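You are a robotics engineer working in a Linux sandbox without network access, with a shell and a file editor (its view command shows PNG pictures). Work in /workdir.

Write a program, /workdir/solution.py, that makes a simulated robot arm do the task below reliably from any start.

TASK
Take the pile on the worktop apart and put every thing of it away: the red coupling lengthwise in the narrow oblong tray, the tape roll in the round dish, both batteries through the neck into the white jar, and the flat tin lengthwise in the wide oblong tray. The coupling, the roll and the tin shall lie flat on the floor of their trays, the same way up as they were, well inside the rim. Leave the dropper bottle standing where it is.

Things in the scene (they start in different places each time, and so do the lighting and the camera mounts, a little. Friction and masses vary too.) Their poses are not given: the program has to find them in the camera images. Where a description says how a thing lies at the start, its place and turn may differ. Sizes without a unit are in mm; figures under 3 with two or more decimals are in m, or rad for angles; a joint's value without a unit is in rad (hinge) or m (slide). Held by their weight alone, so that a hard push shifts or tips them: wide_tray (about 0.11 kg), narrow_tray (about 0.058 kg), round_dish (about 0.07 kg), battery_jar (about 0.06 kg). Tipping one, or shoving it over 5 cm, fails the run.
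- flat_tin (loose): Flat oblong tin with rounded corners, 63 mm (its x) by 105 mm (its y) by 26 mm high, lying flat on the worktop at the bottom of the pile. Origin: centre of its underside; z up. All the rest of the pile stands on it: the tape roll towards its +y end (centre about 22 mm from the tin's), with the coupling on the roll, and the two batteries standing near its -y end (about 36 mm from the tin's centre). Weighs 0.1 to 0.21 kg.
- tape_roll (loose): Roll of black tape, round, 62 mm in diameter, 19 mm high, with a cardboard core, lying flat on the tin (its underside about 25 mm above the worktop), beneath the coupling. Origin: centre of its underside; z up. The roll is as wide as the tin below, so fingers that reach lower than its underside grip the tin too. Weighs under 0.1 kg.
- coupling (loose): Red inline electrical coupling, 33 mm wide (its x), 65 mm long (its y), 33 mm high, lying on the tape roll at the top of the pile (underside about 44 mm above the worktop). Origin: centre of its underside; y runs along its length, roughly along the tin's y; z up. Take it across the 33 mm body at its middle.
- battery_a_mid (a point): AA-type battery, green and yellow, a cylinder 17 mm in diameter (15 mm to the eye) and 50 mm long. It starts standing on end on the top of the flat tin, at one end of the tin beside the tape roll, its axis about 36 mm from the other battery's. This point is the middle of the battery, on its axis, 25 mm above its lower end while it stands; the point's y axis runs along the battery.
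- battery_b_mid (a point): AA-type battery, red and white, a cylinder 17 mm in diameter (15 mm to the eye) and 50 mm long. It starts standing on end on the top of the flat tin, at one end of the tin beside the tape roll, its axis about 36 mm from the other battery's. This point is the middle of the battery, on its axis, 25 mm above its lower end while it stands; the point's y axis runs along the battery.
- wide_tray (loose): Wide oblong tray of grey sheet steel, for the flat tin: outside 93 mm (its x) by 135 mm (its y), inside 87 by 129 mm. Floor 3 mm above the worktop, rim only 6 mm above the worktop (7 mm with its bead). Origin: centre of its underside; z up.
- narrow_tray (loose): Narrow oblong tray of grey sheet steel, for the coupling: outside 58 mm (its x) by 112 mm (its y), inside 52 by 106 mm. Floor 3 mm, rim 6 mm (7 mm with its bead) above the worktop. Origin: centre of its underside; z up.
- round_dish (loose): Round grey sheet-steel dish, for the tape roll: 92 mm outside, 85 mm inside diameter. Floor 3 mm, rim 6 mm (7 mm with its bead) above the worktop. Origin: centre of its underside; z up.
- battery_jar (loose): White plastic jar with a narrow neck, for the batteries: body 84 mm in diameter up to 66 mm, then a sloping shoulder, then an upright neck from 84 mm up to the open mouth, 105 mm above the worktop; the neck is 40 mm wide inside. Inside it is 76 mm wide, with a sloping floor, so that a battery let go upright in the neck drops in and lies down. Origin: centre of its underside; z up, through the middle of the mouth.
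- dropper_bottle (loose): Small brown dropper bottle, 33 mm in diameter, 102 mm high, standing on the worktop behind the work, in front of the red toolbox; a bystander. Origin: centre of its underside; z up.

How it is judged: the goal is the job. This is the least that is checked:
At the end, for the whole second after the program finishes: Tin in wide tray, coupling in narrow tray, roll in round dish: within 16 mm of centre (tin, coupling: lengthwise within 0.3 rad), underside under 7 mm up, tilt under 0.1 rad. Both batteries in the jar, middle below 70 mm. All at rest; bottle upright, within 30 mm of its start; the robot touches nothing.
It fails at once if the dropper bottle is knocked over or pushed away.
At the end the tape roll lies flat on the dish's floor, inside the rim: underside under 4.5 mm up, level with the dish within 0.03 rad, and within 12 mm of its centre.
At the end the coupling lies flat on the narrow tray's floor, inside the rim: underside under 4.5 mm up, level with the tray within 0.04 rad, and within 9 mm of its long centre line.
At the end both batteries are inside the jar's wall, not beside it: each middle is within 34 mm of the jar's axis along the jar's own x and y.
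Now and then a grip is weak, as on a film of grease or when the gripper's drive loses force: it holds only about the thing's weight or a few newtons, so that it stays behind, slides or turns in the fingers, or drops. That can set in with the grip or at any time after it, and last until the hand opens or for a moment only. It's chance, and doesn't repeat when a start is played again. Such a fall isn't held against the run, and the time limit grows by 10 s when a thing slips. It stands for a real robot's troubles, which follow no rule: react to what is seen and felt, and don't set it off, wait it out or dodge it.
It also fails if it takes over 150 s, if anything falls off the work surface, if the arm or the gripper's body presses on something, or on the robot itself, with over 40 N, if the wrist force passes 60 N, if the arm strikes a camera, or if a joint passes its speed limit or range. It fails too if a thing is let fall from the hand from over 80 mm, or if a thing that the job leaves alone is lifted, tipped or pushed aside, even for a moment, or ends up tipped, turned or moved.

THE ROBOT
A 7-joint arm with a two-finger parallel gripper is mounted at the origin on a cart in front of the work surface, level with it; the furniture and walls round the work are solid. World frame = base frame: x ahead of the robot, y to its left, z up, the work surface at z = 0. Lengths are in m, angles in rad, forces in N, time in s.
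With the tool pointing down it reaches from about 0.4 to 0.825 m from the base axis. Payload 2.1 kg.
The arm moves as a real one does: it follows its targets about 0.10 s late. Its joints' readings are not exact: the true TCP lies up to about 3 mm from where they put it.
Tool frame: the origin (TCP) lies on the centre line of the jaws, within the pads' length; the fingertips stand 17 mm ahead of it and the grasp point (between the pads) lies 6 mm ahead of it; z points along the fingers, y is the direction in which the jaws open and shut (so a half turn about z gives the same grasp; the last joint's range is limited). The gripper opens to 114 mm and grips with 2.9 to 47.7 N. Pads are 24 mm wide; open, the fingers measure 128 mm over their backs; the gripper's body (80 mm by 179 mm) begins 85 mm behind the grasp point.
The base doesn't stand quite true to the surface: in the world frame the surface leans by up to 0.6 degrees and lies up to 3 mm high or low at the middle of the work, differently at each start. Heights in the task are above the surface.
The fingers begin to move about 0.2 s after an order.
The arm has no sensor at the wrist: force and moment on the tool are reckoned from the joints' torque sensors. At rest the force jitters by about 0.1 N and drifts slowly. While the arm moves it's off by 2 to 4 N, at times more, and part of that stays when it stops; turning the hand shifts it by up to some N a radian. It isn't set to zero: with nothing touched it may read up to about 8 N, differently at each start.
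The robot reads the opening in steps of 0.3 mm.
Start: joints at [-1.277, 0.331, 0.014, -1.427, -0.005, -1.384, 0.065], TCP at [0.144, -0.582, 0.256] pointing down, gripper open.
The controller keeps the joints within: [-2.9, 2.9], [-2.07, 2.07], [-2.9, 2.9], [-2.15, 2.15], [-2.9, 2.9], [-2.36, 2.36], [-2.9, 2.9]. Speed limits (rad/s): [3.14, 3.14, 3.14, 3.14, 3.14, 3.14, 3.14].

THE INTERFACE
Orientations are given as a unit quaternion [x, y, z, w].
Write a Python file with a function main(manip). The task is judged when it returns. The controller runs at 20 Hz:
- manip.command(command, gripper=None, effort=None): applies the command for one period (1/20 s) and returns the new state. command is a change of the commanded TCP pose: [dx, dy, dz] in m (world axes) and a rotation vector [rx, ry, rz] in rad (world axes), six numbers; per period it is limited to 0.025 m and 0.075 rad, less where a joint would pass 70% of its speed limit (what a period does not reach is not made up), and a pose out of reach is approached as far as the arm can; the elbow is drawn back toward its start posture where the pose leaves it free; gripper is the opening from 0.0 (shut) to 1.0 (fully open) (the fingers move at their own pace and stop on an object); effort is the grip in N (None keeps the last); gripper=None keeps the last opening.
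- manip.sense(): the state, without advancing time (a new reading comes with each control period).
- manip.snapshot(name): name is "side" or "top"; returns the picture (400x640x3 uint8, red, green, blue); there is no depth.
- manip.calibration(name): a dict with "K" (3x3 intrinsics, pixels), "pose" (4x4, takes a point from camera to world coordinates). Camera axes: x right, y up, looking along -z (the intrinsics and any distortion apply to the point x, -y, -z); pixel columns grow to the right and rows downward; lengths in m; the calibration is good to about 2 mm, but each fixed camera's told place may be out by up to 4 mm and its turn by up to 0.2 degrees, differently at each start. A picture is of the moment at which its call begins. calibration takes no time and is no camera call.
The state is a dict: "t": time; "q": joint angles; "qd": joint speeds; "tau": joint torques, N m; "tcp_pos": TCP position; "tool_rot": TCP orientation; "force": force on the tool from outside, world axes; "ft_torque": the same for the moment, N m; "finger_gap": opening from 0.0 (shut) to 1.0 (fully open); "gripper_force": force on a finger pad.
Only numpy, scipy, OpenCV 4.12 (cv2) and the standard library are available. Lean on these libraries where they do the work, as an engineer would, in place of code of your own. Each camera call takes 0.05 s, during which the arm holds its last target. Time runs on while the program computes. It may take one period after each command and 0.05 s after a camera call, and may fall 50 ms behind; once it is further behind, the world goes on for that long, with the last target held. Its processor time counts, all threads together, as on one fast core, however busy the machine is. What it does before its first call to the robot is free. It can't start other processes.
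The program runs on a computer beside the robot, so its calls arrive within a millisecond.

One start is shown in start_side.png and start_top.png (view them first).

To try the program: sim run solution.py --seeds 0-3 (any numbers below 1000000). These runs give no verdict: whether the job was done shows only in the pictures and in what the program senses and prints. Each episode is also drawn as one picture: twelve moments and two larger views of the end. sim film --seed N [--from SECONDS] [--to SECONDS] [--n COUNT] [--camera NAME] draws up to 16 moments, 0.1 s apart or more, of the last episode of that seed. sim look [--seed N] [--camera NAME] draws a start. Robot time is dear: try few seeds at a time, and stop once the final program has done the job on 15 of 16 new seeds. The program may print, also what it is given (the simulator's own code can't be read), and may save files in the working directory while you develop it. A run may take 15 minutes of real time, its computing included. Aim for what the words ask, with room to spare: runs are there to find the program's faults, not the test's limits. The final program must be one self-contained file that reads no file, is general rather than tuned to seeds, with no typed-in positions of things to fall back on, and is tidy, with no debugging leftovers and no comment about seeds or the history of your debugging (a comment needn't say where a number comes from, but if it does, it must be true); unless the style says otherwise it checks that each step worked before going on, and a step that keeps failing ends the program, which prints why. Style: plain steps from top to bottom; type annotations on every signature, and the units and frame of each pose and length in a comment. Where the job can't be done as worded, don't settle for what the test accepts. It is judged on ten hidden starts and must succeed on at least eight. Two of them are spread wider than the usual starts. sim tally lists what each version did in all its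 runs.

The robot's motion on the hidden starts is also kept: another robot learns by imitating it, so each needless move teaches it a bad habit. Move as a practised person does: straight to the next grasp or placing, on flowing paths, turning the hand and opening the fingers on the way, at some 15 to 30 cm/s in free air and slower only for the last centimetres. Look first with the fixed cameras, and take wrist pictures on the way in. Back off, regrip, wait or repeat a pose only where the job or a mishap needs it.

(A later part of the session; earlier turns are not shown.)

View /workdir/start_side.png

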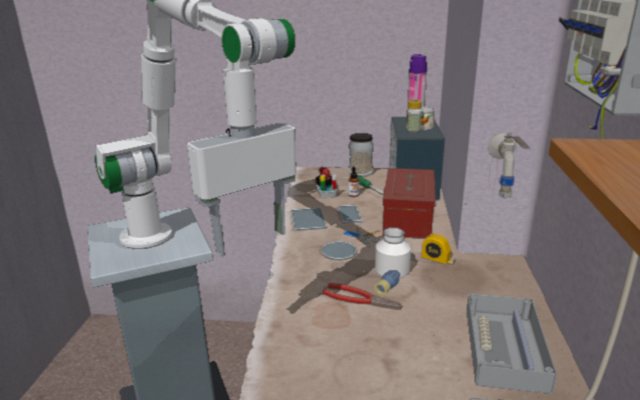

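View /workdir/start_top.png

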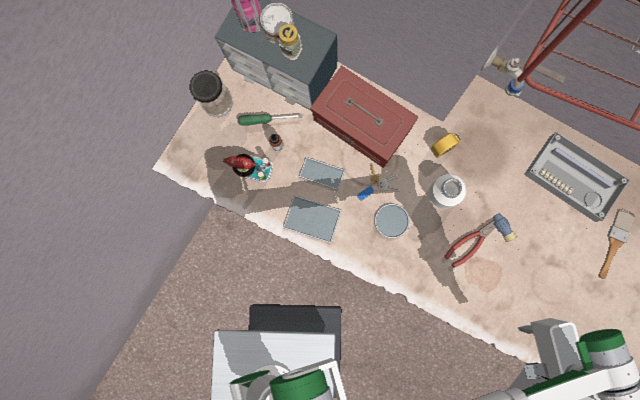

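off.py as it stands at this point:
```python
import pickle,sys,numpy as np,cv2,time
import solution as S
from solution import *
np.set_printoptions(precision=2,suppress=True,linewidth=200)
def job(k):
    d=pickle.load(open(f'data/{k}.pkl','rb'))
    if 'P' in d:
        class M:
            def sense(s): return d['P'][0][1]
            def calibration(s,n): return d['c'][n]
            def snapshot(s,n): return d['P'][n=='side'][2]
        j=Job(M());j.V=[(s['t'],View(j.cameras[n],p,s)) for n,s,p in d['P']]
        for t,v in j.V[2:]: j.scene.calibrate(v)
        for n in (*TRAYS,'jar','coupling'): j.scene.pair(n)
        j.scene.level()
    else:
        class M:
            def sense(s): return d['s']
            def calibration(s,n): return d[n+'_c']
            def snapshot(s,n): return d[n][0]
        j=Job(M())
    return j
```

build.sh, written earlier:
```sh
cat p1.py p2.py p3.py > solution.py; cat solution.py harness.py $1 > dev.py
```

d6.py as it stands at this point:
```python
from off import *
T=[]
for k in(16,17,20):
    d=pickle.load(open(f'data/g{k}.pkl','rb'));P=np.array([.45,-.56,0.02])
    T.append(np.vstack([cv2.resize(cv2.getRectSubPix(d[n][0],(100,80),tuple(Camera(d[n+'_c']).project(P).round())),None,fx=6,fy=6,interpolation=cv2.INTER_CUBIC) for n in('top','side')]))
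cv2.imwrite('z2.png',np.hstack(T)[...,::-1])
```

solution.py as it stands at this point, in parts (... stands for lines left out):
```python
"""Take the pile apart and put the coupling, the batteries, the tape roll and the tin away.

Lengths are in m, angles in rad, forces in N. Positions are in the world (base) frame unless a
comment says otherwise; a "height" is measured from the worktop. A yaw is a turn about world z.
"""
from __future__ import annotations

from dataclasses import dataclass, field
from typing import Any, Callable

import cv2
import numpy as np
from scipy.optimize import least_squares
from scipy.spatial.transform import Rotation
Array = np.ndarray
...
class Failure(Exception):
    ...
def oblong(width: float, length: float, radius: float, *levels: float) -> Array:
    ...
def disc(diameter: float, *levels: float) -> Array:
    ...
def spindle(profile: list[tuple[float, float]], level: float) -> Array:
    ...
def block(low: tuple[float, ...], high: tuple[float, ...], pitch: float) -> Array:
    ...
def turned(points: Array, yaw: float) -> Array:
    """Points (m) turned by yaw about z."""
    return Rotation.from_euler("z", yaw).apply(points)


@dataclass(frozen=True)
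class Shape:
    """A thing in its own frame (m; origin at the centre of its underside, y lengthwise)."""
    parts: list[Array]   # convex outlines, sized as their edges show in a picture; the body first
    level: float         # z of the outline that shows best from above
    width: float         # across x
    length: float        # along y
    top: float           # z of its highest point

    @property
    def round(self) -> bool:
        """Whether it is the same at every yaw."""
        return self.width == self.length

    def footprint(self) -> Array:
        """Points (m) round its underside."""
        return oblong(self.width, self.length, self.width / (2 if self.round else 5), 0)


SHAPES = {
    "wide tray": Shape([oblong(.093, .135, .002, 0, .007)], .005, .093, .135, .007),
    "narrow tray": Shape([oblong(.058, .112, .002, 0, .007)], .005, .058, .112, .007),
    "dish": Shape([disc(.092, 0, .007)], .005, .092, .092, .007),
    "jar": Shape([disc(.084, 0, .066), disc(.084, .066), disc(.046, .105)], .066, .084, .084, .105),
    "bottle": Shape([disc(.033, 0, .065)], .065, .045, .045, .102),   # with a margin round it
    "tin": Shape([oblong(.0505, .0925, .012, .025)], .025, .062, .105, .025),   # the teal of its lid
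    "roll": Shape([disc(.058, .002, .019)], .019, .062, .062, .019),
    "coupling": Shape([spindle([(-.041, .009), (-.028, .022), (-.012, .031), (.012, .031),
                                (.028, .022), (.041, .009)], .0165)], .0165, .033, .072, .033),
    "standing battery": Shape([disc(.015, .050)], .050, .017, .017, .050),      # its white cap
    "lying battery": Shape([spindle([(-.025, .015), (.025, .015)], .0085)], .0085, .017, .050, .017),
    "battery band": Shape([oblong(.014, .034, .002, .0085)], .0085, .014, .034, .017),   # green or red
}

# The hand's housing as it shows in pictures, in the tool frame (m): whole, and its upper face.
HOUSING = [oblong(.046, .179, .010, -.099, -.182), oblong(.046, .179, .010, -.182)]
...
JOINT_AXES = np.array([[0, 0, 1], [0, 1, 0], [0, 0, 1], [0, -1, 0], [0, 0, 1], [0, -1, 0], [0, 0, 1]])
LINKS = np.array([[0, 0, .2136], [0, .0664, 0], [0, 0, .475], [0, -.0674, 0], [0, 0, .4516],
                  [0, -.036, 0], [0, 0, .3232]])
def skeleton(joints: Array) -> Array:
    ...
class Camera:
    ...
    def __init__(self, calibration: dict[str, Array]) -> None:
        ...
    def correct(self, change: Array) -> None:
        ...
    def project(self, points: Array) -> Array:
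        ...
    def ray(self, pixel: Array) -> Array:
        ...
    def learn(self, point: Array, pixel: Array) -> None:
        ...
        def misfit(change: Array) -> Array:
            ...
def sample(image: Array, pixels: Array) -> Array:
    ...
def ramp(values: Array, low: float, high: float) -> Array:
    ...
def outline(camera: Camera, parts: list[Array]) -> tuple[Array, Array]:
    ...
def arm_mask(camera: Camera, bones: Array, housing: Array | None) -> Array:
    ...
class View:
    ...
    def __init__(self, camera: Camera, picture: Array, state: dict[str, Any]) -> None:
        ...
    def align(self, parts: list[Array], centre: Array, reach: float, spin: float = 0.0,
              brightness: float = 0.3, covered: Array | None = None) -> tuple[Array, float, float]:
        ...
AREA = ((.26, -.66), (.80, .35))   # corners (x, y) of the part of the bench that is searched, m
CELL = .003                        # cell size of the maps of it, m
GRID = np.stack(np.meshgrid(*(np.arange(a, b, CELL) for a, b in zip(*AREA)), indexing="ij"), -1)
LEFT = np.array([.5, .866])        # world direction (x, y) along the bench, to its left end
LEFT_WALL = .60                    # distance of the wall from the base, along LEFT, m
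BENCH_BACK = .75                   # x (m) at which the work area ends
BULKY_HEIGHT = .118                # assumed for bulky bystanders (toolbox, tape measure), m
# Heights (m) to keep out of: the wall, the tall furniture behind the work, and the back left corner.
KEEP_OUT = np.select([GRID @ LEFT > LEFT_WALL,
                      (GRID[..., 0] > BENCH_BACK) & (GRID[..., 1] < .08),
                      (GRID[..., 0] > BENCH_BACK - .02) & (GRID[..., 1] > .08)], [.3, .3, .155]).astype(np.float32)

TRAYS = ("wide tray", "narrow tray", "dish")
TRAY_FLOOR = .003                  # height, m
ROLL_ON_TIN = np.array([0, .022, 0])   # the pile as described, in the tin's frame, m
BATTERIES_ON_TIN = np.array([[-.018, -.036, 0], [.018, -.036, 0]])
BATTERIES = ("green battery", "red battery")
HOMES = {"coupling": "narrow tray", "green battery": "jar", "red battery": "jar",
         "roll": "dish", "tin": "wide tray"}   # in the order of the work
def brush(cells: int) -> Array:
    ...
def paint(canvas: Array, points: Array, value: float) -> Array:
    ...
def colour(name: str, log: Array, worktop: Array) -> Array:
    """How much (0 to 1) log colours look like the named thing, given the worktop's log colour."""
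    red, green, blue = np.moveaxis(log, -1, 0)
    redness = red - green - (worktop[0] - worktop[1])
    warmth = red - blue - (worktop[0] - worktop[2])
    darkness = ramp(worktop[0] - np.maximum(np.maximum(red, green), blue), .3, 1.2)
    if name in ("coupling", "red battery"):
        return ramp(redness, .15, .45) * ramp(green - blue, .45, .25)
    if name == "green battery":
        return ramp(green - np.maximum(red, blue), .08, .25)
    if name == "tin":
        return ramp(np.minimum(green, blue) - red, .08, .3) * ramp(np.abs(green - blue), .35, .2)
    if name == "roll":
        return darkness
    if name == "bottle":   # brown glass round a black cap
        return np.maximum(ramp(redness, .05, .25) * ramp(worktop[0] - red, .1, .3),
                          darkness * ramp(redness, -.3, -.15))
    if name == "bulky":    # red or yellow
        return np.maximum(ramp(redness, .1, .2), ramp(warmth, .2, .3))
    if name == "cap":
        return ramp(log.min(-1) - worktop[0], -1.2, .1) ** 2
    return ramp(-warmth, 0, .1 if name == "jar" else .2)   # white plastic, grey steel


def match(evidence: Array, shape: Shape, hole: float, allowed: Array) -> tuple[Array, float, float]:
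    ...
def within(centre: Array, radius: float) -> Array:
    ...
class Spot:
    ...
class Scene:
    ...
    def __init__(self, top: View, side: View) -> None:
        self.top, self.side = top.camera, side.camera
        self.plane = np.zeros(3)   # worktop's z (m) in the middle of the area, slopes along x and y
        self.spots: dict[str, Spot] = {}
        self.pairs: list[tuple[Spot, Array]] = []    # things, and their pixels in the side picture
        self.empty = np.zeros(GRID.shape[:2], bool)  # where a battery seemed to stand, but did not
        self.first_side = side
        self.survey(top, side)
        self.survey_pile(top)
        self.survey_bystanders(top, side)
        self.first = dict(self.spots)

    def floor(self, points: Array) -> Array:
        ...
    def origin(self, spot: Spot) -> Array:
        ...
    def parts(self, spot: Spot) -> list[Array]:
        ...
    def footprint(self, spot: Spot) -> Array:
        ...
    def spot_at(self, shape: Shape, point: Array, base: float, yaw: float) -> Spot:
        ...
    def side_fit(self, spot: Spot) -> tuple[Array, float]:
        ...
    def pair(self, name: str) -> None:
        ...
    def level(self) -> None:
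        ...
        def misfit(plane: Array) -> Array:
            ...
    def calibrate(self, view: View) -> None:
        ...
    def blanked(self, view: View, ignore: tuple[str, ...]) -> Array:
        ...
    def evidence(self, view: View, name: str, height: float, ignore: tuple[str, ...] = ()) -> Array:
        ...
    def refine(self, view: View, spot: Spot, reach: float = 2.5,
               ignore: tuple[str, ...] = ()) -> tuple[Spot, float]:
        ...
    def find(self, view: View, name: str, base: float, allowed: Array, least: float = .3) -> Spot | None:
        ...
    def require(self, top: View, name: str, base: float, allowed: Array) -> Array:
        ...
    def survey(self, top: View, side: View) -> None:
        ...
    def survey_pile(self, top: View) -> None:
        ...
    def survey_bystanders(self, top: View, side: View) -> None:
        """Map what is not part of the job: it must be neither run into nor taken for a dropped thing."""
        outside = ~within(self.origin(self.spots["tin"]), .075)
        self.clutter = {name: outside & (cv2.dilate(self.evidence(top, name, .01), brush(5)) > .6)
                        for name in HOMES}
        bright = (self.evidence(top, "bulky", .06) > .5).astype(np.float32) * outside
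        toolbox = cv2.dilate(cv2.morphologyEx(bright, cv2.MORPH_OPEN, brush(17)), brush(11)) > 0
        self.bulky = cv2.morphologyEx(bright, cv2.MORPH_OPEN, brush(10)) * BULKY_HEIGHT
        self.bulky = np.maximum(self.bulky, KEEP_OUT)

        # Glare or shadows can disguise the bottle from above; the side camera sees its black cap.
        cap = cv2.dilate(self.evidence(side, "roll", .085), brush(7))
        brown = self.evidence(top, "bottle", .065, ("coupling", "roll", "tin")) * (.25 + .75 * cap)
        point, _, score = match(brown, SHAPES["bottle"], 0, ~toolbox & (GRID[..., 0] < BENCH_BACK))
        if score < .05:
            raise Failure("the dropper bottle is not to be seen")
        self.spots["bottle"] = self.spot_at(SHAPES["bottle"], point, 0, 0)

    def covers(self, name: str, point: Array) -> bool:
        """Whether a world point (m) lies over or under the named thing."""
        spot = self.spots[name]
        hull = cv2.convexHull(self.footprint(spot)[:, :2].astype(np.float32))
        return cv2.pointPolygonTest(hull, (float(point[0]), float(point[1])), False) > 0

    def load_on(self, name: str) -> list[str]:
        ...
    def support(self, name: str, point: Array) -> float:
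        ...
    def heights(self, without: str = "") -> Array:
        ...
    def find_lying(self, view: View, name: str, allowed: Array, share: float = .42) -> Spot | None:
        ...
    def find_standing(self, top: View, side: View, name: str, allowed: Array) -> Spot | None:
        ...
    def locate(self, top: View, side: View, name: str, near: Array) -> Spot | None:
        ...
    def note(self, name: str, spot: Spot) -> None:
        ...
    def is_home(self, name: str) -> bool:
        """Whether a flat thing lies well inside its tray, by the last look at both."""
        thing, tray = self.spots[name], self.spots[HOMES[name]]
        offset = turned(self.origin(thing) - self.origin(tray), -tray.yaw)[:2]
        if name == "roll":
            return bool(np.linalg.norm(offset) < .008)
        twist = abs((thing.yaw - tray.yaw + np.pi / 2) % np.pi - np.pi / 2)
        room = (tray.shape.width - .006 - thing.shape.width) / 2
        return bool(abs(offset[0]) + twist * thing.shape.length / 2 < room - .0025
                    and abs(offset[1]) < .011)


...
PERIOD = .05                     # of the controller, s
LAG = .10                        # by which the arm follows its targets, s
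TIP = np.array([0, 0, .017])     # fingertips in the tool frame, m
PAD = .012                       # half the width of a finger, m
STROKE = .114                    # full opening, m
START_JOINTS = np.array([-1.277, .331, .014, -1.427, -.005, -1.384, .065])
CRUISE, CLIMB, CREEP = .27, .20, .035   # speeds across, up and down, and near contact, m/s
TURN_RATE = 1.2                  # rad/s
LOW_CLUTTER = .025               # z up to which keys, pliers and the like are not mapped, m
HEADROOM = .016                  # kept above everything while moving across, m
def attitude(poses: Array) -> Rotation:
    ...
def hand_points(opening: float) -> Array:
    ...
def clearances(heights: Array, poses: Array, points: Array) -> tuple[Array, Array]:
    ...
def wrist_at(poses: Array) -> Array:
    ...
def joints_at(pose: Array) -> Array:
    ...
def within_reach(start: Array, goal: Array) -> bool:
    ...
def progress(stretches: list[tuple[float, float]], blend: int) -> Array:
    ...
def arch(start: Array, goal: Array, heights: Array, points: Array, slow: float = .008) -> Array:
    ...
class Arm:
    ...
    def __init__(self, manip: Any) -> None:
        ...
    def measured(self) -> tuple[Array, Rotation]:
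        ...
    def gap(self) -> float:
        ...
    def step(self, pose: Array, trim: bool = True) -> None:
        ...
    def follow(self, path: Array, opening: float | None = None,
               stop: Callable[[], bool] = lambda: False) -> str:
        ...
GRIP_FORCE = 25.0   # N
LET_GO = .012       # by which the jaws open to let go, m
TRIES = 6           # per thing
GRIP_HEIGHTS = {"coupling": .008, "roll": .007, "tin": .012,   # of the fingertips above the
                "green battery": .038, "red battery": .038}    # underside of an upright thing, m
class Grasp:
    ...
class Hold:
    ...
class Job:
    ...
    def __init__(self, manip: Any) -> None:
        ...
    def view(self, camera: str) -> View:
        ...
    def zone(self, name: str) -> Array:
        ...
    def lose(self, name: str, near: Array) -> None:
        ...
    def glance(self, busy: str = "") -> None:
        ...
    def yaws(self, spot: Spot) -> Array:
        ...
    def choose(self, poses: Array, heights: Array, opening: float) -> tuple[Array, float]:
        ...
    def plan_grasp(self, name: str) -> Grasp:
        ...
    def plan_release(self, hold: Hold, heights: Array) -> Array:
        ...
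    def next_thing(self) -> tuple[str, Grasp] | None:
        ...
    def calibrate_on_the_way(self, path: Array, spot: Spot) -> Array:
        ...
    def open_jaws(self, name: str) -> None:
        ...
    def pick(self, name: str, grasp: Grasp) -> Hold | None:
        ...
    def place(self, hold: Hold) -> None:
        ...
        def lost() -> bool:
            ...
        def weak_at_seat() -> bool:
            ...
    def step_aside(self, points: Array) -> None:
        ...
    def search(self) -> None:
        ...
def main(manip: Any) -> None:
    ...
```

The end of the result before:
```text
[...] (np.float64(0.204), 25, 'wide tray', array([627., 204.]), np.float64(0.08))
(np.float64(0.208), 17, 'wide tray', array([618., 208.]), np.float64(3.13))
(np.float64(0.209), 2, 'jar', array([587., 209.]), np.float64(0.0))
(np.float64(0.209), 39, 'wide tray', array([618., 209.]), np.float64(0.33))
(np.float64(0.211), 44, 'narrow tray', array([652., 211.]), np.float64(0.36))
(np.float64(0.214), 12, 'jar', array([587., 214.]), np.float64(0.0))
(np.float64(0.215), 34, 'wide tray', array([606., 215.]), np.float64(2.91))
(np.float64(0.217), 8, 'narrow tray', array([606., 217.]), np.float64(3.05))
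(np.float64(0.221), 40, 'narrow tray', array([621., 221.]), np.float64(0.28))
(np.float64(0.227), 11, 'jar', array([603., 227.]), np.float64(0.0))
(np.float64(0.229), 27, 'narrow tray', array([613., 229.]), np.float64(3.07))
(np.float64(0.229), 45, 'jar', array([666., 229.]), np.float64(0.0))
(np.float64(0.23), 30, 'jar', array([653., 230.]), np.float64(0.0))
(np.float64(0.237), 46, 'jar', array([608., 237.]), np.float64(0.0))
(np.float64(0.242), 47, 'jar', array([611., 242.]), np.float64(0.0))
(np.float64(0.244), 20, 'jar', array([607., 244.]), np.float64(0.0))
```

```bash
cd /workdir && cp solution.py v_before_fix.py && python - <<'E'
def rep(s,a,b):
    assert s.count(a)==1,(a,s.count(a));return s.replace(a,b)
s=open('p1.py').read()
s=rep(s,'''   # green or red
}''','''   # green or red
    "hose fitting": Shape([oblong(.032, .070, .010, .018)], .018, .036, .074, .036),
    "glass jar": Shape([disc(.078, .142)], .142, .084, .084, .147),             # its black lid
}''')
s=rep(s,'import dataclass, field','import dataclass')
open('p1.py','w').write(s)

s=open('p2.py').read()
a=s.index('# Heights (m) to keep out of');b=s.index('TRAYS = ')
s=s[:a]+'''# Heights (m) to keep out of: the wall, and the tall furniture behind the work.
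KEEP_OUT = np.float32(.3) * ((GRID @ LEFT > LEFT_WALL) | (GRID[..., 0] > BENCH_BACK) & (GRID[..., 1] < .14))

'''+s[b:]
s=rep(s,'''    if name == "roll":
        return darkness
''','''    if name in ("roll", "black"):
        return darkness
    if name == "hose fitting":   # blue, with a yellow ring
        return np.maximum(ramp(blue - green, .1, .18), ramp(green - blue, .2, .3) * ramp(red - green, .2, .1))
''')
s=rep(s,'self.evidence(side, "roll", .085)','self.evidence(side, "black", .085)')
s=rep(s,'''        self.survey_bystanders(top, side)
''','''        self.survey_bystanders(top, side)
        self.survey_obstacles(top, side)
''')
s=rep(s,'''    def covers(self''','''    def survey_obstacles(self, top: View, side: View) -> None:
        """Find, if they are there, the hose fitting that overhangs the worktop and the tall glass jar.

        A point in the air belongs to one of them if both cameras see its colour there.
        """
        for name, tint, bases in (("hose fitting", "hose fitting", np.arange(.04, .09, .005)),
                                  ("glass jar", "black", [0.0])):
            shape = SHAPES[name]
            layers = [(self.evidence(top, tint, base + shape.level, ("roll", "tin"))
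                       * cv2.dilate(self.evidence(side, tint, base + shape.level), brush(3))
                       * (self.bulky == 0), base) for base in bases]
            layer, base = max(layers, key=lambda layer: cv2.blur(layer[0], (15, 15)).max())
            point, yaw, score = match(layer, shape, 0, self.bulky == 0)
            if score > .25:
                self.spots[name] = self.refine(top, self.spot_at(shape, point, base, yaw))[0]
            self.dbg = getattr(self, 'dbg', []) + [(name, score, base, layer)]

    def covers(self''')
open('p2.py','w').write(s)
E
sh build.sh; cat > e3.py <<'E'
from off import *
from multiprocessing import Pool
def one(k):
    d=pickle.load(open(f'data/g{k}.pkl','rb'));R=[]
    for f in (lambda x:x,lambda x:x*.55,lambda x:x*[1.05,1,.88],lambda x:x*[.9,1,1.06],lambda x:x*.62+88):
        v=[View(Camera(d[n+'_c']),np.clip(f(d[n][0].astype(float)) if n=='top' else d[n][0],0,255).astype('u1'),d['s']) for n in('top','side')]
        t=time.process_time();s=Scene(*v);t=time.process_time()-t
        R.append([k,t]+sum([[sc,b*1000,*(s.origin(s.spots[n])[:2]*1000 if n in s.spots else (0,0)),s.spots[n].yaw if n in s.spots else 0] for n,sc,b,_ in s.dbg],[]))
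    return R
R=np.array(Pool(4).map(one,range(48)));print(R[:,0])
for i in range(1,5): print(R[:,i].min(0),R[:,i].max(0),sep='\n')
E
python e3.py
```

```text
[[   0.      0.48    0.31   50.    436.47 -582.19    2.13    0.15    0.      0.      0.      0.  ]
 [   1.      0.48    0.2    40.      0.      0.      0.      0.21    0.      0.      0.      0.  ]
 [   2.      0.43    0.29   55.    437.45 -578.3     2.13    0.27    0.    759.23  165.66    0.  ]
 [   3.      0.45    0.39   50.    434.39 -584.12    2.07    0.14    0.      0.      0.      0.  ]
 [   4.      0.48    0.26   55.    429.86 -578.5     2.1     0.15    0.      0.      0.      0.  ]
 [   5.      0.4     0.33   50.    433.12 -579.79    2.13    0.21    0.      0.      0.      0.  ]
 [   6.      0.45    0.1    60.      0.      0.      0.      0.23    0.      0.      0.      0.  ]
 [   7.      0.46    0.24   55.      0.      0.      0.      0.15    0.      0.      0.      0.  ]
 [   8.      0.42    0.27   45.    434.14 -583.94    2.14    0.11    0.      0.      0.      0.  ]
 [   9.      0.47    0.22   55.      0.      0.      0.      0.12    0.      0.      0.      0.  ]
 [  10.      0.48    0.2    60.      0.      0.      0.      0.18    0.      0.      0.      0.  ]
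 [  11.      0.41    0.28   55.    428.74 -579.85    2.12    0.19    0.      0.      0.      0.  ]
 [  12.      0.45    0.07   60.      0.      0.      0.      0.13    0.      0.      0.      0.  ]
 [  13.      0.43    0.33   50.    435.43 -580.22    2.07    0.17    0.      0.      0.      0.  ]
 [  14.      0.5     0.16   50.      0.      0.      0.      0.06    0.      0.      0.      0.  ]
 [  15.      0.43    0.26   50.    435.06 -571.83    2.13    0.29    0.    732.97  155.53    0.  ]
 [  16.      0.43    0.34   45.    432.01 -581.6     2.13    0.22    0.      0.      0.      0.  ]
 [  17.      0.44    0.29   45.    437.4  -576.88    2.13    0.15    0.      0.      0.      0.  ]
 [  18.      0.46    0.34   50.    431.11 -582.52    2.08    0.21    0.      0.      0.      0.  ]
 [  19.      0.4     0.33   60.    435.97 -581.21    2.13    0.18    0.      0.      0.      0.  ]
 [  20.      0.44    0.33   55.    434.77 -583.76    2.13    0.33    0.    770.17  173.92    0.  ]
 [  21.      0.42    0.38   60.    432.19 -585.96    2.1     0.2     0.      0.      0.      0.  ]
 [  22.      0.43    0.25   45.    428.08 -583.95    2.12    0.27    0.    762.68  176.2     0.  ]
 [  23.      0.44    0.22   55.      0.      0.      0.      0.31    0.    770.85  175.65    0.  ]
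 [  24.      0.42    0.33   45.    435.83 -578.82    2.09    0.14    0.      0.      0.      0.  ]
 [  25.      0.43    0.18   55.      0.      0.      0.      0.2     0.      0.      0.      0.  ]
 [  26.      0.41    0.31   55.    427.79 -582.52    2.12    0.23    0.      0.      0.      0.  ]
 [  27.      0.4     0.29   55.    432.53 -581.2     2.13    0.11    0.      0.      0.      0.  ]
 [  28.      0.42    0.03   55.      0.      0.      0.      0.25    0.      0.      0.      0.  ]
 [  29.      0.41    0.31   50.    431.44 -579.74    2.12    0.26    0.    769.05  181.37    0.  ]
 [  30.      0.41    0.32   45.    431.14 -581.45    2.1     0.19    0.      0.      0.      0.  ]
 [  31.      0.4     0.4    50.    435.88 -577.23    2.13    0.23    0.      0.      0.      0.  ]
 [  32.      0.4     0.3    55.    434.11 -584.58    2.14    0.02    0.      0.      0.      0.  ]
 [  33.      0.45    0.23   60.      0.      0.      0.      0.2     0.      0.      0.      0.  ]
 [  34.      0.41    0.08   50.      0.      0.      0.      0.14    0.      0.      0.      0.  ]
 [  35.      0.42    0.27   55.    438.39 -576.24    2.13    0.2     0.      0.      0.      0.  ]
 [  36.      0.45    0.16   55.      0.      0.      0.      0.15    0.      0.      0.      0.  ]
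 [  37.      0.41    0.07   50.      0.      0.      0.      0.15    0.      0.      0.      0.  ]
 [  38.      0.42    0.3    55.    436.46 -582.81    2.12    0.18    0.      0.      0.      0.  ]
 [  39.      0.4     0.25   50.      0.      0.      0.      0.24    0.      0.      0.      0.  ]
 [  40.      0.44    0.36   50.    434.36 -581.43    2.13    0.12    0.      0.      0.      0.  ]
 [  41.      0.44    0.29   55.    433.46 -581.57    2.15    0.16    0.      0.      0.      0.  ]
 [  42.      0.42    0.27   50.    436.5  -577.58    2.12    0.24    0.      0.      0.      0.  ]
 [  43.      0.4     0.32   55.    435.09 -579.87    2.13    0.18    0.      0.      0.      0.  ]
 [  44.      0.47    0.22   65.      0.      0.      0.      0.26    0.    773.23  177.42    0.  ]
 [  45.      0.46    0.35   45.    437.71 -581.18    2.1     0.21    0.      0.      0.      0.  ]
 [  46.      0.41    0.25   55.    435.32 -585.      2.11    0.24    0.      0.      0.      0.  ]
 [  47.      0.43    0.17   65.      0.      0.      0.      0.21    0.      0.      0.      0.  ]]
[   0.      0.38    0.01   40.      0.   -585.96    0.      0.01    0.      0.      0.      0.  ]
[ 47.     0.54   0.32  85.   437.71   0.     2.14   0.3    0.   770.85 175.65   0.  ]
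[ 0.    0.38  0.12 45.    0.    0.    0.    0.02  0.    0.    0.    0.  ]
[ 47.     0.51   0.19  70.     0.     0.     0.     0.34   0.   773.22 181.39   0.  ]
[   0.      0.39    0.08   40.      0.   -586.68    0.      0.02    0.      0.      0.      0.  ]
[ 47.     0.51   0.56  65.   451.1    0.     2.31   0.29   0.   770.85 175.65   0.  ]
[ 0.    0.4   0.01 40.    0.    0.    0.    0.01  0.    0.    0.    0.  ]
[47.    0.5   0.16 85.    0.    0.    0.    0.09  0.    0.    0.    0.  ]
```

```bash
cd /workdir && cat > e4.py <<'E'
from off import *
T=[]
for k in (0,6,12,28,34,37,32,14):
    j=job(f'g{k}');s=j.scene;d=pickle.load(open(f'data/g{k}.pkl','rb'));v=[View(j.cameras[n],d[n][0],d['s']) for n in('top','side')];row=[]
    for P,h,t,i in(([.435,-.58],.076,'hose fitting',0),([.74,.18],.142,'black',1)):
        a,b=((np.array(P)-AREA[0])/CELL).astype(int);w=np.s_[a-20:a+20,b-20:b+20]
        for x,n in zip(v,('top','side')):
            row.append(sample(d[n][0],x.camera.project(np.dstack([GRID,GRID[...,0]*0+h])))[w][...,::-1])
            row.append(np.dstack([s.evidence(x,t,h)[w]*255]*3))
        row.append(np.dstack([(s.bulky[w]>0)*255]*3))
    print(k,[np.exp(sample(x.log,x.camera.project(np.array([[[.445,-.574,.076],[.415,-.591,.076],[.77,.18,.142],[.77,.18,.133],[.5,-.2,0]]]))))[0].round().tolist() for x in v])
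    T.append(np.hstack(row))
cv2.imwrite('z1.png',cv2.resize(np.vstack(T).astype('u1'),None,fx=3.5,fy=3.5))
E
python e4.py
```

View /workdir/z1.png

```text
0 [[[145.0, 161.0, 183.0], [240.0, 229.0, 174.0], [86.0, 82.0, 81.0], [82.0, 80.0, 77.0], [230.0, 210.0, 195.0]], [[112.0, 130.0, 157.0], [198.0, 189.0, 135.0], [77.0, 78.0, 75.0], [74.0, 73.0, 70.0], [209.0, 191.0, 180.0]]]
6 [[[141.0, 144.0, 157.0], [227.0, 211.0, 165.0], [91.0, 88.0, 87.0], [94.0, 91.0, 88.0], [242.0, 226.0, 216.0]], [[118.0, 137.0, 169.0], [86.0, 95.0, 109.0], [72.0, 71.0, 72.0], [69.0, 65.0, 64.0], [160.0, 148.0, 146.0]]]
12 [[[146.0, 151.0, 164.0], [162.0, 160.0, 154.0], [98.0, 94.0, 89.0], [99.0, 94.0, 90.0], [243.0, 224.0, 208.0]], [[145.0, 164.0, 193.0], [252.0, 241.0, 170.0], [101.0, 97.0, 92.0], [95.0, 93.0, 88.0], [253.0, 236.0, 218.0]]]
28 [[[152.0, 150.0, 157.0], [219.0, 204.0, 171.0], [88.0, 83.0, 80.0], [92.0, 89.0, 85.0], [242.0, 225.0, 209.0]], [[116.0, 139.0, 171.0], [144.0, 139.0, 105.0], [78.0, 77.0, 75.0], [52.0, 45.0, 44.0], [210.0, 190.0, 177.0]]]
34 [[[155.0, 163.0, 184.0], [157.0, 162.0, 176.0], [88.0, 85.0, 81.0], [88.0, 85.0, 83.0], [228.0, 209.0, 193.0]], [[126.0, 148.0, 177.0], [117.0, 112.0, 88.0], [82.0, 80.0, 76.0], [81.0, 79.0, 76.0], [221.0, 197.0, 182.0]]]
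37 [[[156.0, 162.0, 179.0], [183.0, 182.0, 173.0], [95.0, 89.0, 85.0], [99.0, 94.0, 89.0], [245.0, 229.0, 210.0]], [[127.0, 146.0, 174.0], [216.0, 202.0, 140.0], [87.0, 85.0, 82.0], [88.0, 86.0, 82.0], [165.0, 166.0, 165.0]]]
32 [[[128.0, 141.0, 162.0], [180.0, 178.0, 157.0], [85.0, 83.0, 81.0], [84.0, 83.0, 81.0], [242.0, 230.0, 218.0]], [[120.0, 138.0, 166.0], [235.0, 224.0, 153.0], [125.0, 120.0, 124.0], [103.0, 99.0, 98.0], [234.0, 215.0, 200.0]]]
14 [[[146.0, 158.0, 179.0], [236.0, 225.0, 177.0], [96.0, 96.0, 93.0], [96.0, 92.0, 92.0], [230.0, 211.0, 201.0]], [[131.0, 142.0, 164.0], [214.0, 203.0, 159.0], [119.0, 114.0, 118.0], [91.0, 88.0, 88.0], [218.0, 195.0, 183.0]]]
```

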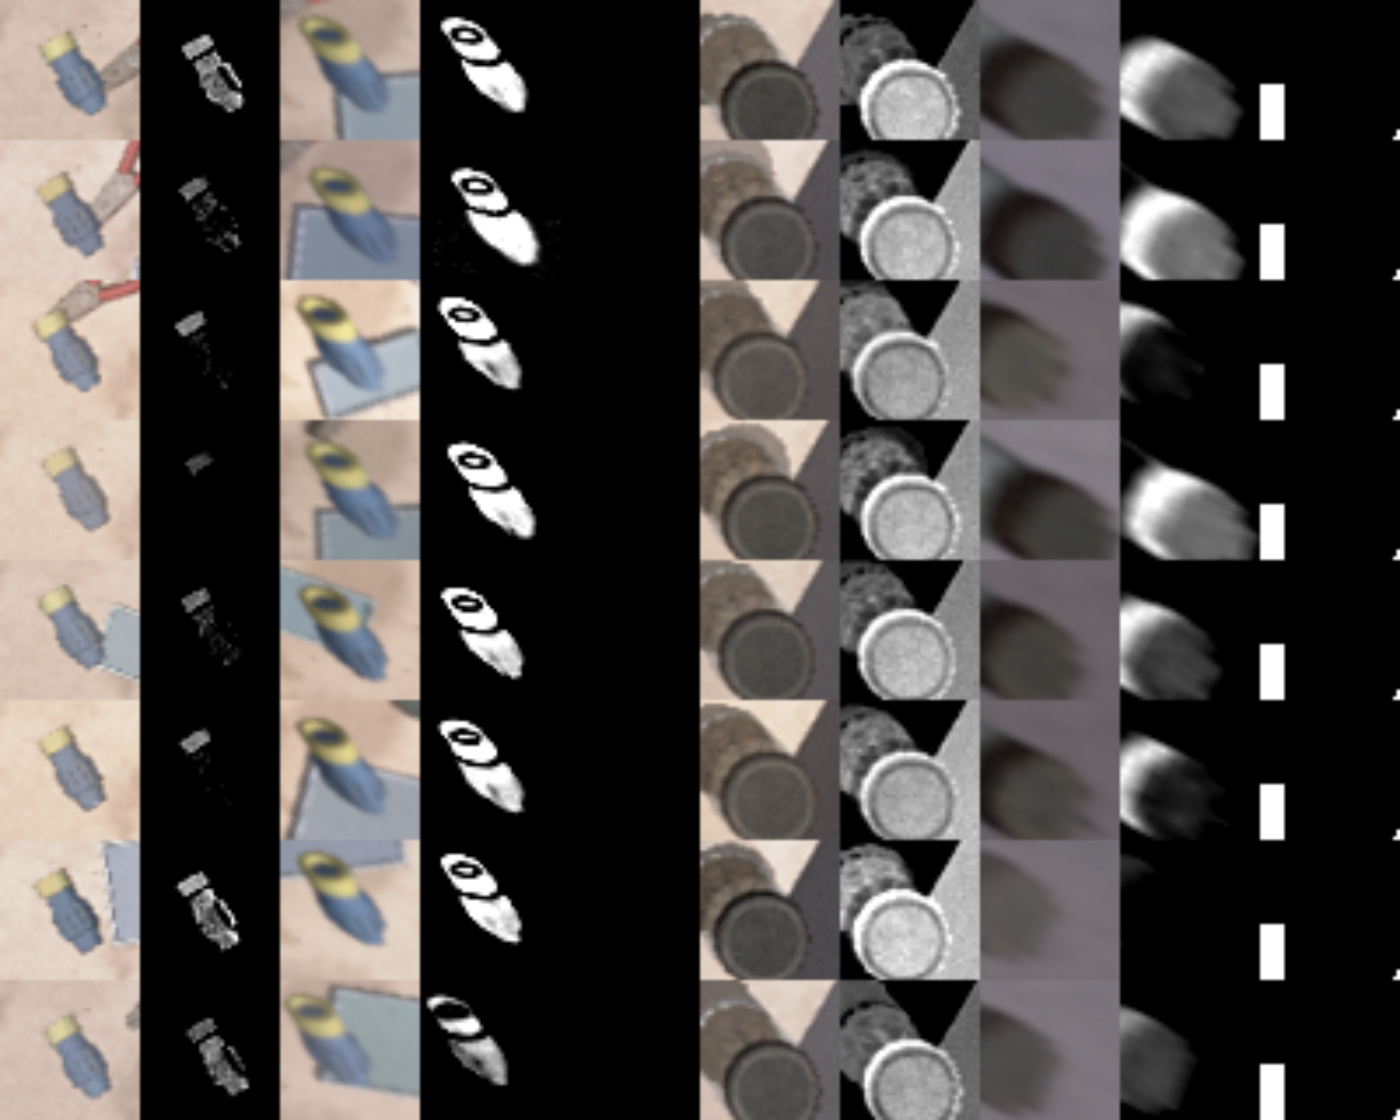

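```bash
cd /workdir && python - <<'E'
def rep(s,a,b):
    assert s.count(a)==1,(a,s.count(a));return s.replace(a,b)
s=open('p1.py').read()
s=rep(s,'''Shape([oblong(.032, .070, .010, .018)], .018, .036, .074, .036),''','''Shape([spindle([(-.034, .025), (0, .033), (.034, .025)], .018)], .018, .034, .072, .036),''')
open('p1.py','w').write(s)
s=open('p2.py').read()
s=rep(s,'("roll", "black")','("roll", "black", "glass jar")')
s=rep(s,'''    if name == "hose fitting":   # blue, with a yellow ring
        return np.maximum(ramp(blue - green, .1, .18), ramp(green - blue, .2, .3) * ramp(red - green, .2, .1))
''','''    if name == "hose fitting":   # blue, with a yellow ring
        return np.maximum(ramp(blue - green, .06, .14), ramp(green - blue, .15, .25) * ramp(red - green, .15, .08))
''')
a=s.index('    def survey_obstacles');b=s.index('    def covers(self')
s=s[:a]+'''    def survey_obstacles(self, top: View, side: View) -> None:
        """Find, if they are there, the tall glass jar and the hose fitting that overhangs the worktop."""
        free = (self.bulky == 0) & ~within(self.origin(self.spots["tin"]), .09)
        if (jar := self.find(top, "glass jar", 0, free, least=.1)) is not None:
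            self.spots["glass jar"] = jar

        # The fitting is in the air: at the height where both cameras agree about its colours.
        shape, bases = SHAPES["hose fitting"], np.arange(.045, .08, .005)
        level = bases.mean() + shape.level
        above = np.maximum(self.evidence(top, "hose fitting", level), .6 * self.evidence(top, "dish", level))
        point, yaw, score = match(above * self.evidence(side, "hose fitting", level), shape, 0, free)
        spot, quality = self.refine(top, self.spot_at(shape, point, bases.mean(), yaw), 4.0)
        spot.base = min(bases, key=lambda base: abs(self.side_misfit(Spot(shape, spot.pixel, base, spot.yaw))))
        if score > .1:
            self.spots["hose fitting"] = spot
        self.dbg = [('hose fitting', score, spot.base, quality), ('glass jar', 0, 0, 0)]

    def side_misfit(self, spot):
        return 1 - self.first_side.align(self.parts(spot), self.origin(spot), 0.01, brightness=.2)[2]

'''+s[b:]
open('p2.py','w').write(s)
E
sh build.sh; sed -i 's/\[sc,b\*1000,/[sc,_,b*1000,/' e3.py; python e3.py
```

```text
[[   0.      0.45    0.58    0.64   55.    437.42 -579.92    2.1     0.      0.      0.    775.06  176.71    0.  ]
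 [   1.      0.4     0.46    0.39   60.    639.91  -80.33   -0.1     0.      0.      0.    767.71  182.8     0.  ]
 [   2.      0.37    0.58    0.64   60.    437.37 -576.62    2.13    0.      0.      0.    774.04  177.6     0.  ]
 [   3.      0.43    0.52    0.62   50.    435.28 -584.01    2.09    0.      0.      0.    768.55  174.04    0.  ]
 [   4.      0.4     0.46    0.63   55.    430.47 -578.48    2.08    0.      0.      0.    766.67  175.49    0.  ]
 [   5.      0.38    0.48    0.64   50.    433.66 -579.49    2.11    0.      0.      0.    723.36  143.16    0.  ]
 [   6.      0.43    0.45    0.62   60.    437.63 -580.93    2.08    0.      0.      0.    766.27  173.93    0.  ]
 [   7.      0.41    0.48    0.64   55.    436.97 -578.89    2.09    0.      0.      0.    726.8   146.81    0.  ]
 [   8.      0.39    0.41    0.62   50.    434.33 -581.76    2.12    0.      0.      0.    731.96  149.57    0.  ]
 [   9.      0.44    0.51    0.63   60.    440.41 -576.42    2.11    0.      0.      0.    737.77  149.41    0.  ]
 [  10.      0.37    0.52    0.62   55.    435.43 -577.24    2.14    0.      0.      0.    772.54  180.6     0.  ]
 [  11.      0.35    0.51    0.62   55.    429.55 -579.54    2.08    0.      0.      0.    762.11  175.89    0.  ]
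 [  12.      0.39    0.45    0.61   60.    433.72 -583.64    2.13    0.      0.      0.    729.09  145.1     0.  ]
 [  13.      0.39    0.51    0.63   50.    436.02 -580.11    2.07    0.      0.      0.    767.92  177.27    0.  ]
 [  14.      0.4     0.21    0.35   50.    440.49 -584.67    1.86    0.      0.      0.    774.72  180.03    0.  ]
 [  15.      0.37    0.51    0.64   55.    435.14 -569.77    2.09    0.      0.      0.    733.14  155.47    0.  ]
 [  16.      0.37    0.47    0.65   50.    431.7  -579.38    2.14    0.      0.      0.    764.88  177.72    0.  ]
 [  17.      0.41    0.39    0.64   50.    437.76 -575.09    2.09    0.      0.      0.    737.81  158.31    0.  ]
 [  18.      0.38    0.45    0.59   50.    431.77 -582.03    2.08    0.      0.      0.    768.5   176.28    0.  ]
 [  19.      0.41    0.61    0.64   60.    436.1  -580.37    2.13    0.      0.      0.    769.86  173.69    0.  ]
 [  20.      0.42    0.62    0.63   60.    434.77 -581.85    2.11    0.      0.      0.    770.18  173.95    0.  ]
 [  21.      0.41    0.64    0.65   65.    432.53 -583.66    2.13    0.      0.      0.    765.37  172.41    0.  ]
 [  22.      0.41    0.39    0.64   50.    428.56 -582.      2.08    0.      0.      0.    762.53  176.      0.  ]
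 [  23.      0.46    0.54    0.65   60.    433.73 -581.61    2.1     0.      0.      0.    770.78  175.93    0.  ]
 [  24.      0.4     0.4     0.61   50.    436.21 -576.52    2.09    0.      0.      0.    768.83  181.43    0.  ]
 [  25.      0.38    0.51    0.63   60.    438.91 -576.31    2.09    0.      0.      0.    776.15  178.87    0.  ]
 [  26.      0.39    0.55    0.63   55.    428.4  -582.16    2.09    0.      0.      0.    725.4   147.41    0.  ]
 [  27.      0.41    0.49    0.63   50.    433.24 -581.95    2.13    0.      0.      0.    768.19  174.75    0.  ]
 [  28.      0.43    0.42    0.37   65.    657.65  -57.06   -0.13    0.      0.      0.    764.45  175.25    0.  ]
 [  29.      0.39    0.39    0.64   50.    431.87 -578.73    2.14    0.      0.      0.    769.09  181.23    0.  ]
 [  30.      0.4     0.35    0.65   45.    432.04 -580.86    2.08    0.      0.      0.    767.2   176.89    0.  ]
 [  31.      0.37    0.57    0.65   50.    436.08 -576.69    2.11    0.      0.      0.    772.47  181.04    0.  ]
 [  32.      0.42    0.54    0.65   60.    434.32 -582.35    2.14    0.      0.      0.    721.81  139.51    0.  ]
 [  33.      0.38    0.57    0.65   55.    432.21 -583.03    2.12    0.      0.      0.    768.63  175.45    0.  ]
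 [  34.      0.41    0.32    0.61   50.    431.45 -582.8     2.11    0.      0.      0.    760.01  172.5     0.  ]
 [  35.      0.42    0.48    0.66   50.    439.19 -577.37    2.13    0.      0.      0.    773.46  182.25    0.  ]
 [  36.      0.4     0.4     0.63   55.    440.55 -578.58    2.11    0.      0.      0.    775.47  175.      0.  ]
 [  37.      0.39    0.38    0.63   50.    432.41 -582.51    2.08    0.      0.      0.    720.46  131.02    0.  ]
 [  38.      0.35    0.63    0.63   60.    437.   -580.3     2.11    0.      0.      0.    771.01  176.6     0.  ]
 [  39.      0.43    0.46    0.63   50.    435.15 -579.06    2.09    0.      0.      0.    771.13  179.41    0.  ]
 [  40.      0.37    0.48    0.64   50.    435.38 -580.75    2.11    0.      0.      0.    768.15  179.95    0.  ]
 [  41.      0.39    0.55    0.62   55.    433.76 -581.69    2.1     0.      0.      0.    768.78  178.35    0.  ]
 [  42.      0.39    0.38    0.64   50.    436.96 -576.97    2.09    0.      0.      0.    726.15  150.45    0.  ]
 [  43.      0.39    0.55    0.63   55.    435.57 -580.16    2.1     0.      0.      0.    731.52  149.2     0.  ]
 [  44.      0.39    0.52    0.65   65.    437.77 -580.43    2.13    0.      0.      0.    773.37  177.5     0.  ]
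 [  45.      0.38    0.47    0.64   50.    437.68 -579.37    2.1     0.      0.      0.    772.49  182.59    0.  ]
 [  46.      0.39    0.52    0.64   55.    435.71 -584.7     2.09    0.      0.      0.    769.75  172.17    0.  ]
 [  47.      0.38    0.51    0.64   60.    434.71 -581.05    2.1     0.      0.      0.    766.08  175.77    0.  ]]
[   0.      0.36    0.19    0.24   45.    428.4  -584.5    -0.1     0.      0.      0.    721.81  139.51    0.  ]
[ 47.     0.46   0.6    0.65  65.   657.64 -56.73   2.14   0.     0.     0.   776.15 182.8    0.  ]
[   0.      0.35    0.2     0.26   45.    428.35 -584.7    -0.12    0.      0.      0.    720.46  130.74    0.  ]
[ 47.     0.48   0.47   0.66  80.   657.65 -51.24   2.14   0.     0.     0.   776.05 182.8    0.  ]
[   0.      0.36    0.22    0.34   45.    428.16 -584.5    -0.13    0.      0.      0.    720.46  130.7     0.  ]
[ 47.     0.48   0.65   0.65  65.   657.64 -56.73   2.22   0.     0.     0.   775.8  184.41   0.  ]
[   0.      0.36    0.12    0.19   45.    433.87 -584.33   -0.13    0.      0.      0.      0.      0.      0.  ]
[ 47.     0.47   0.35   0.6   80.   657.64 -51.03   2.26   0.     0.     0.   764.51 172.29   0.  ]
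```

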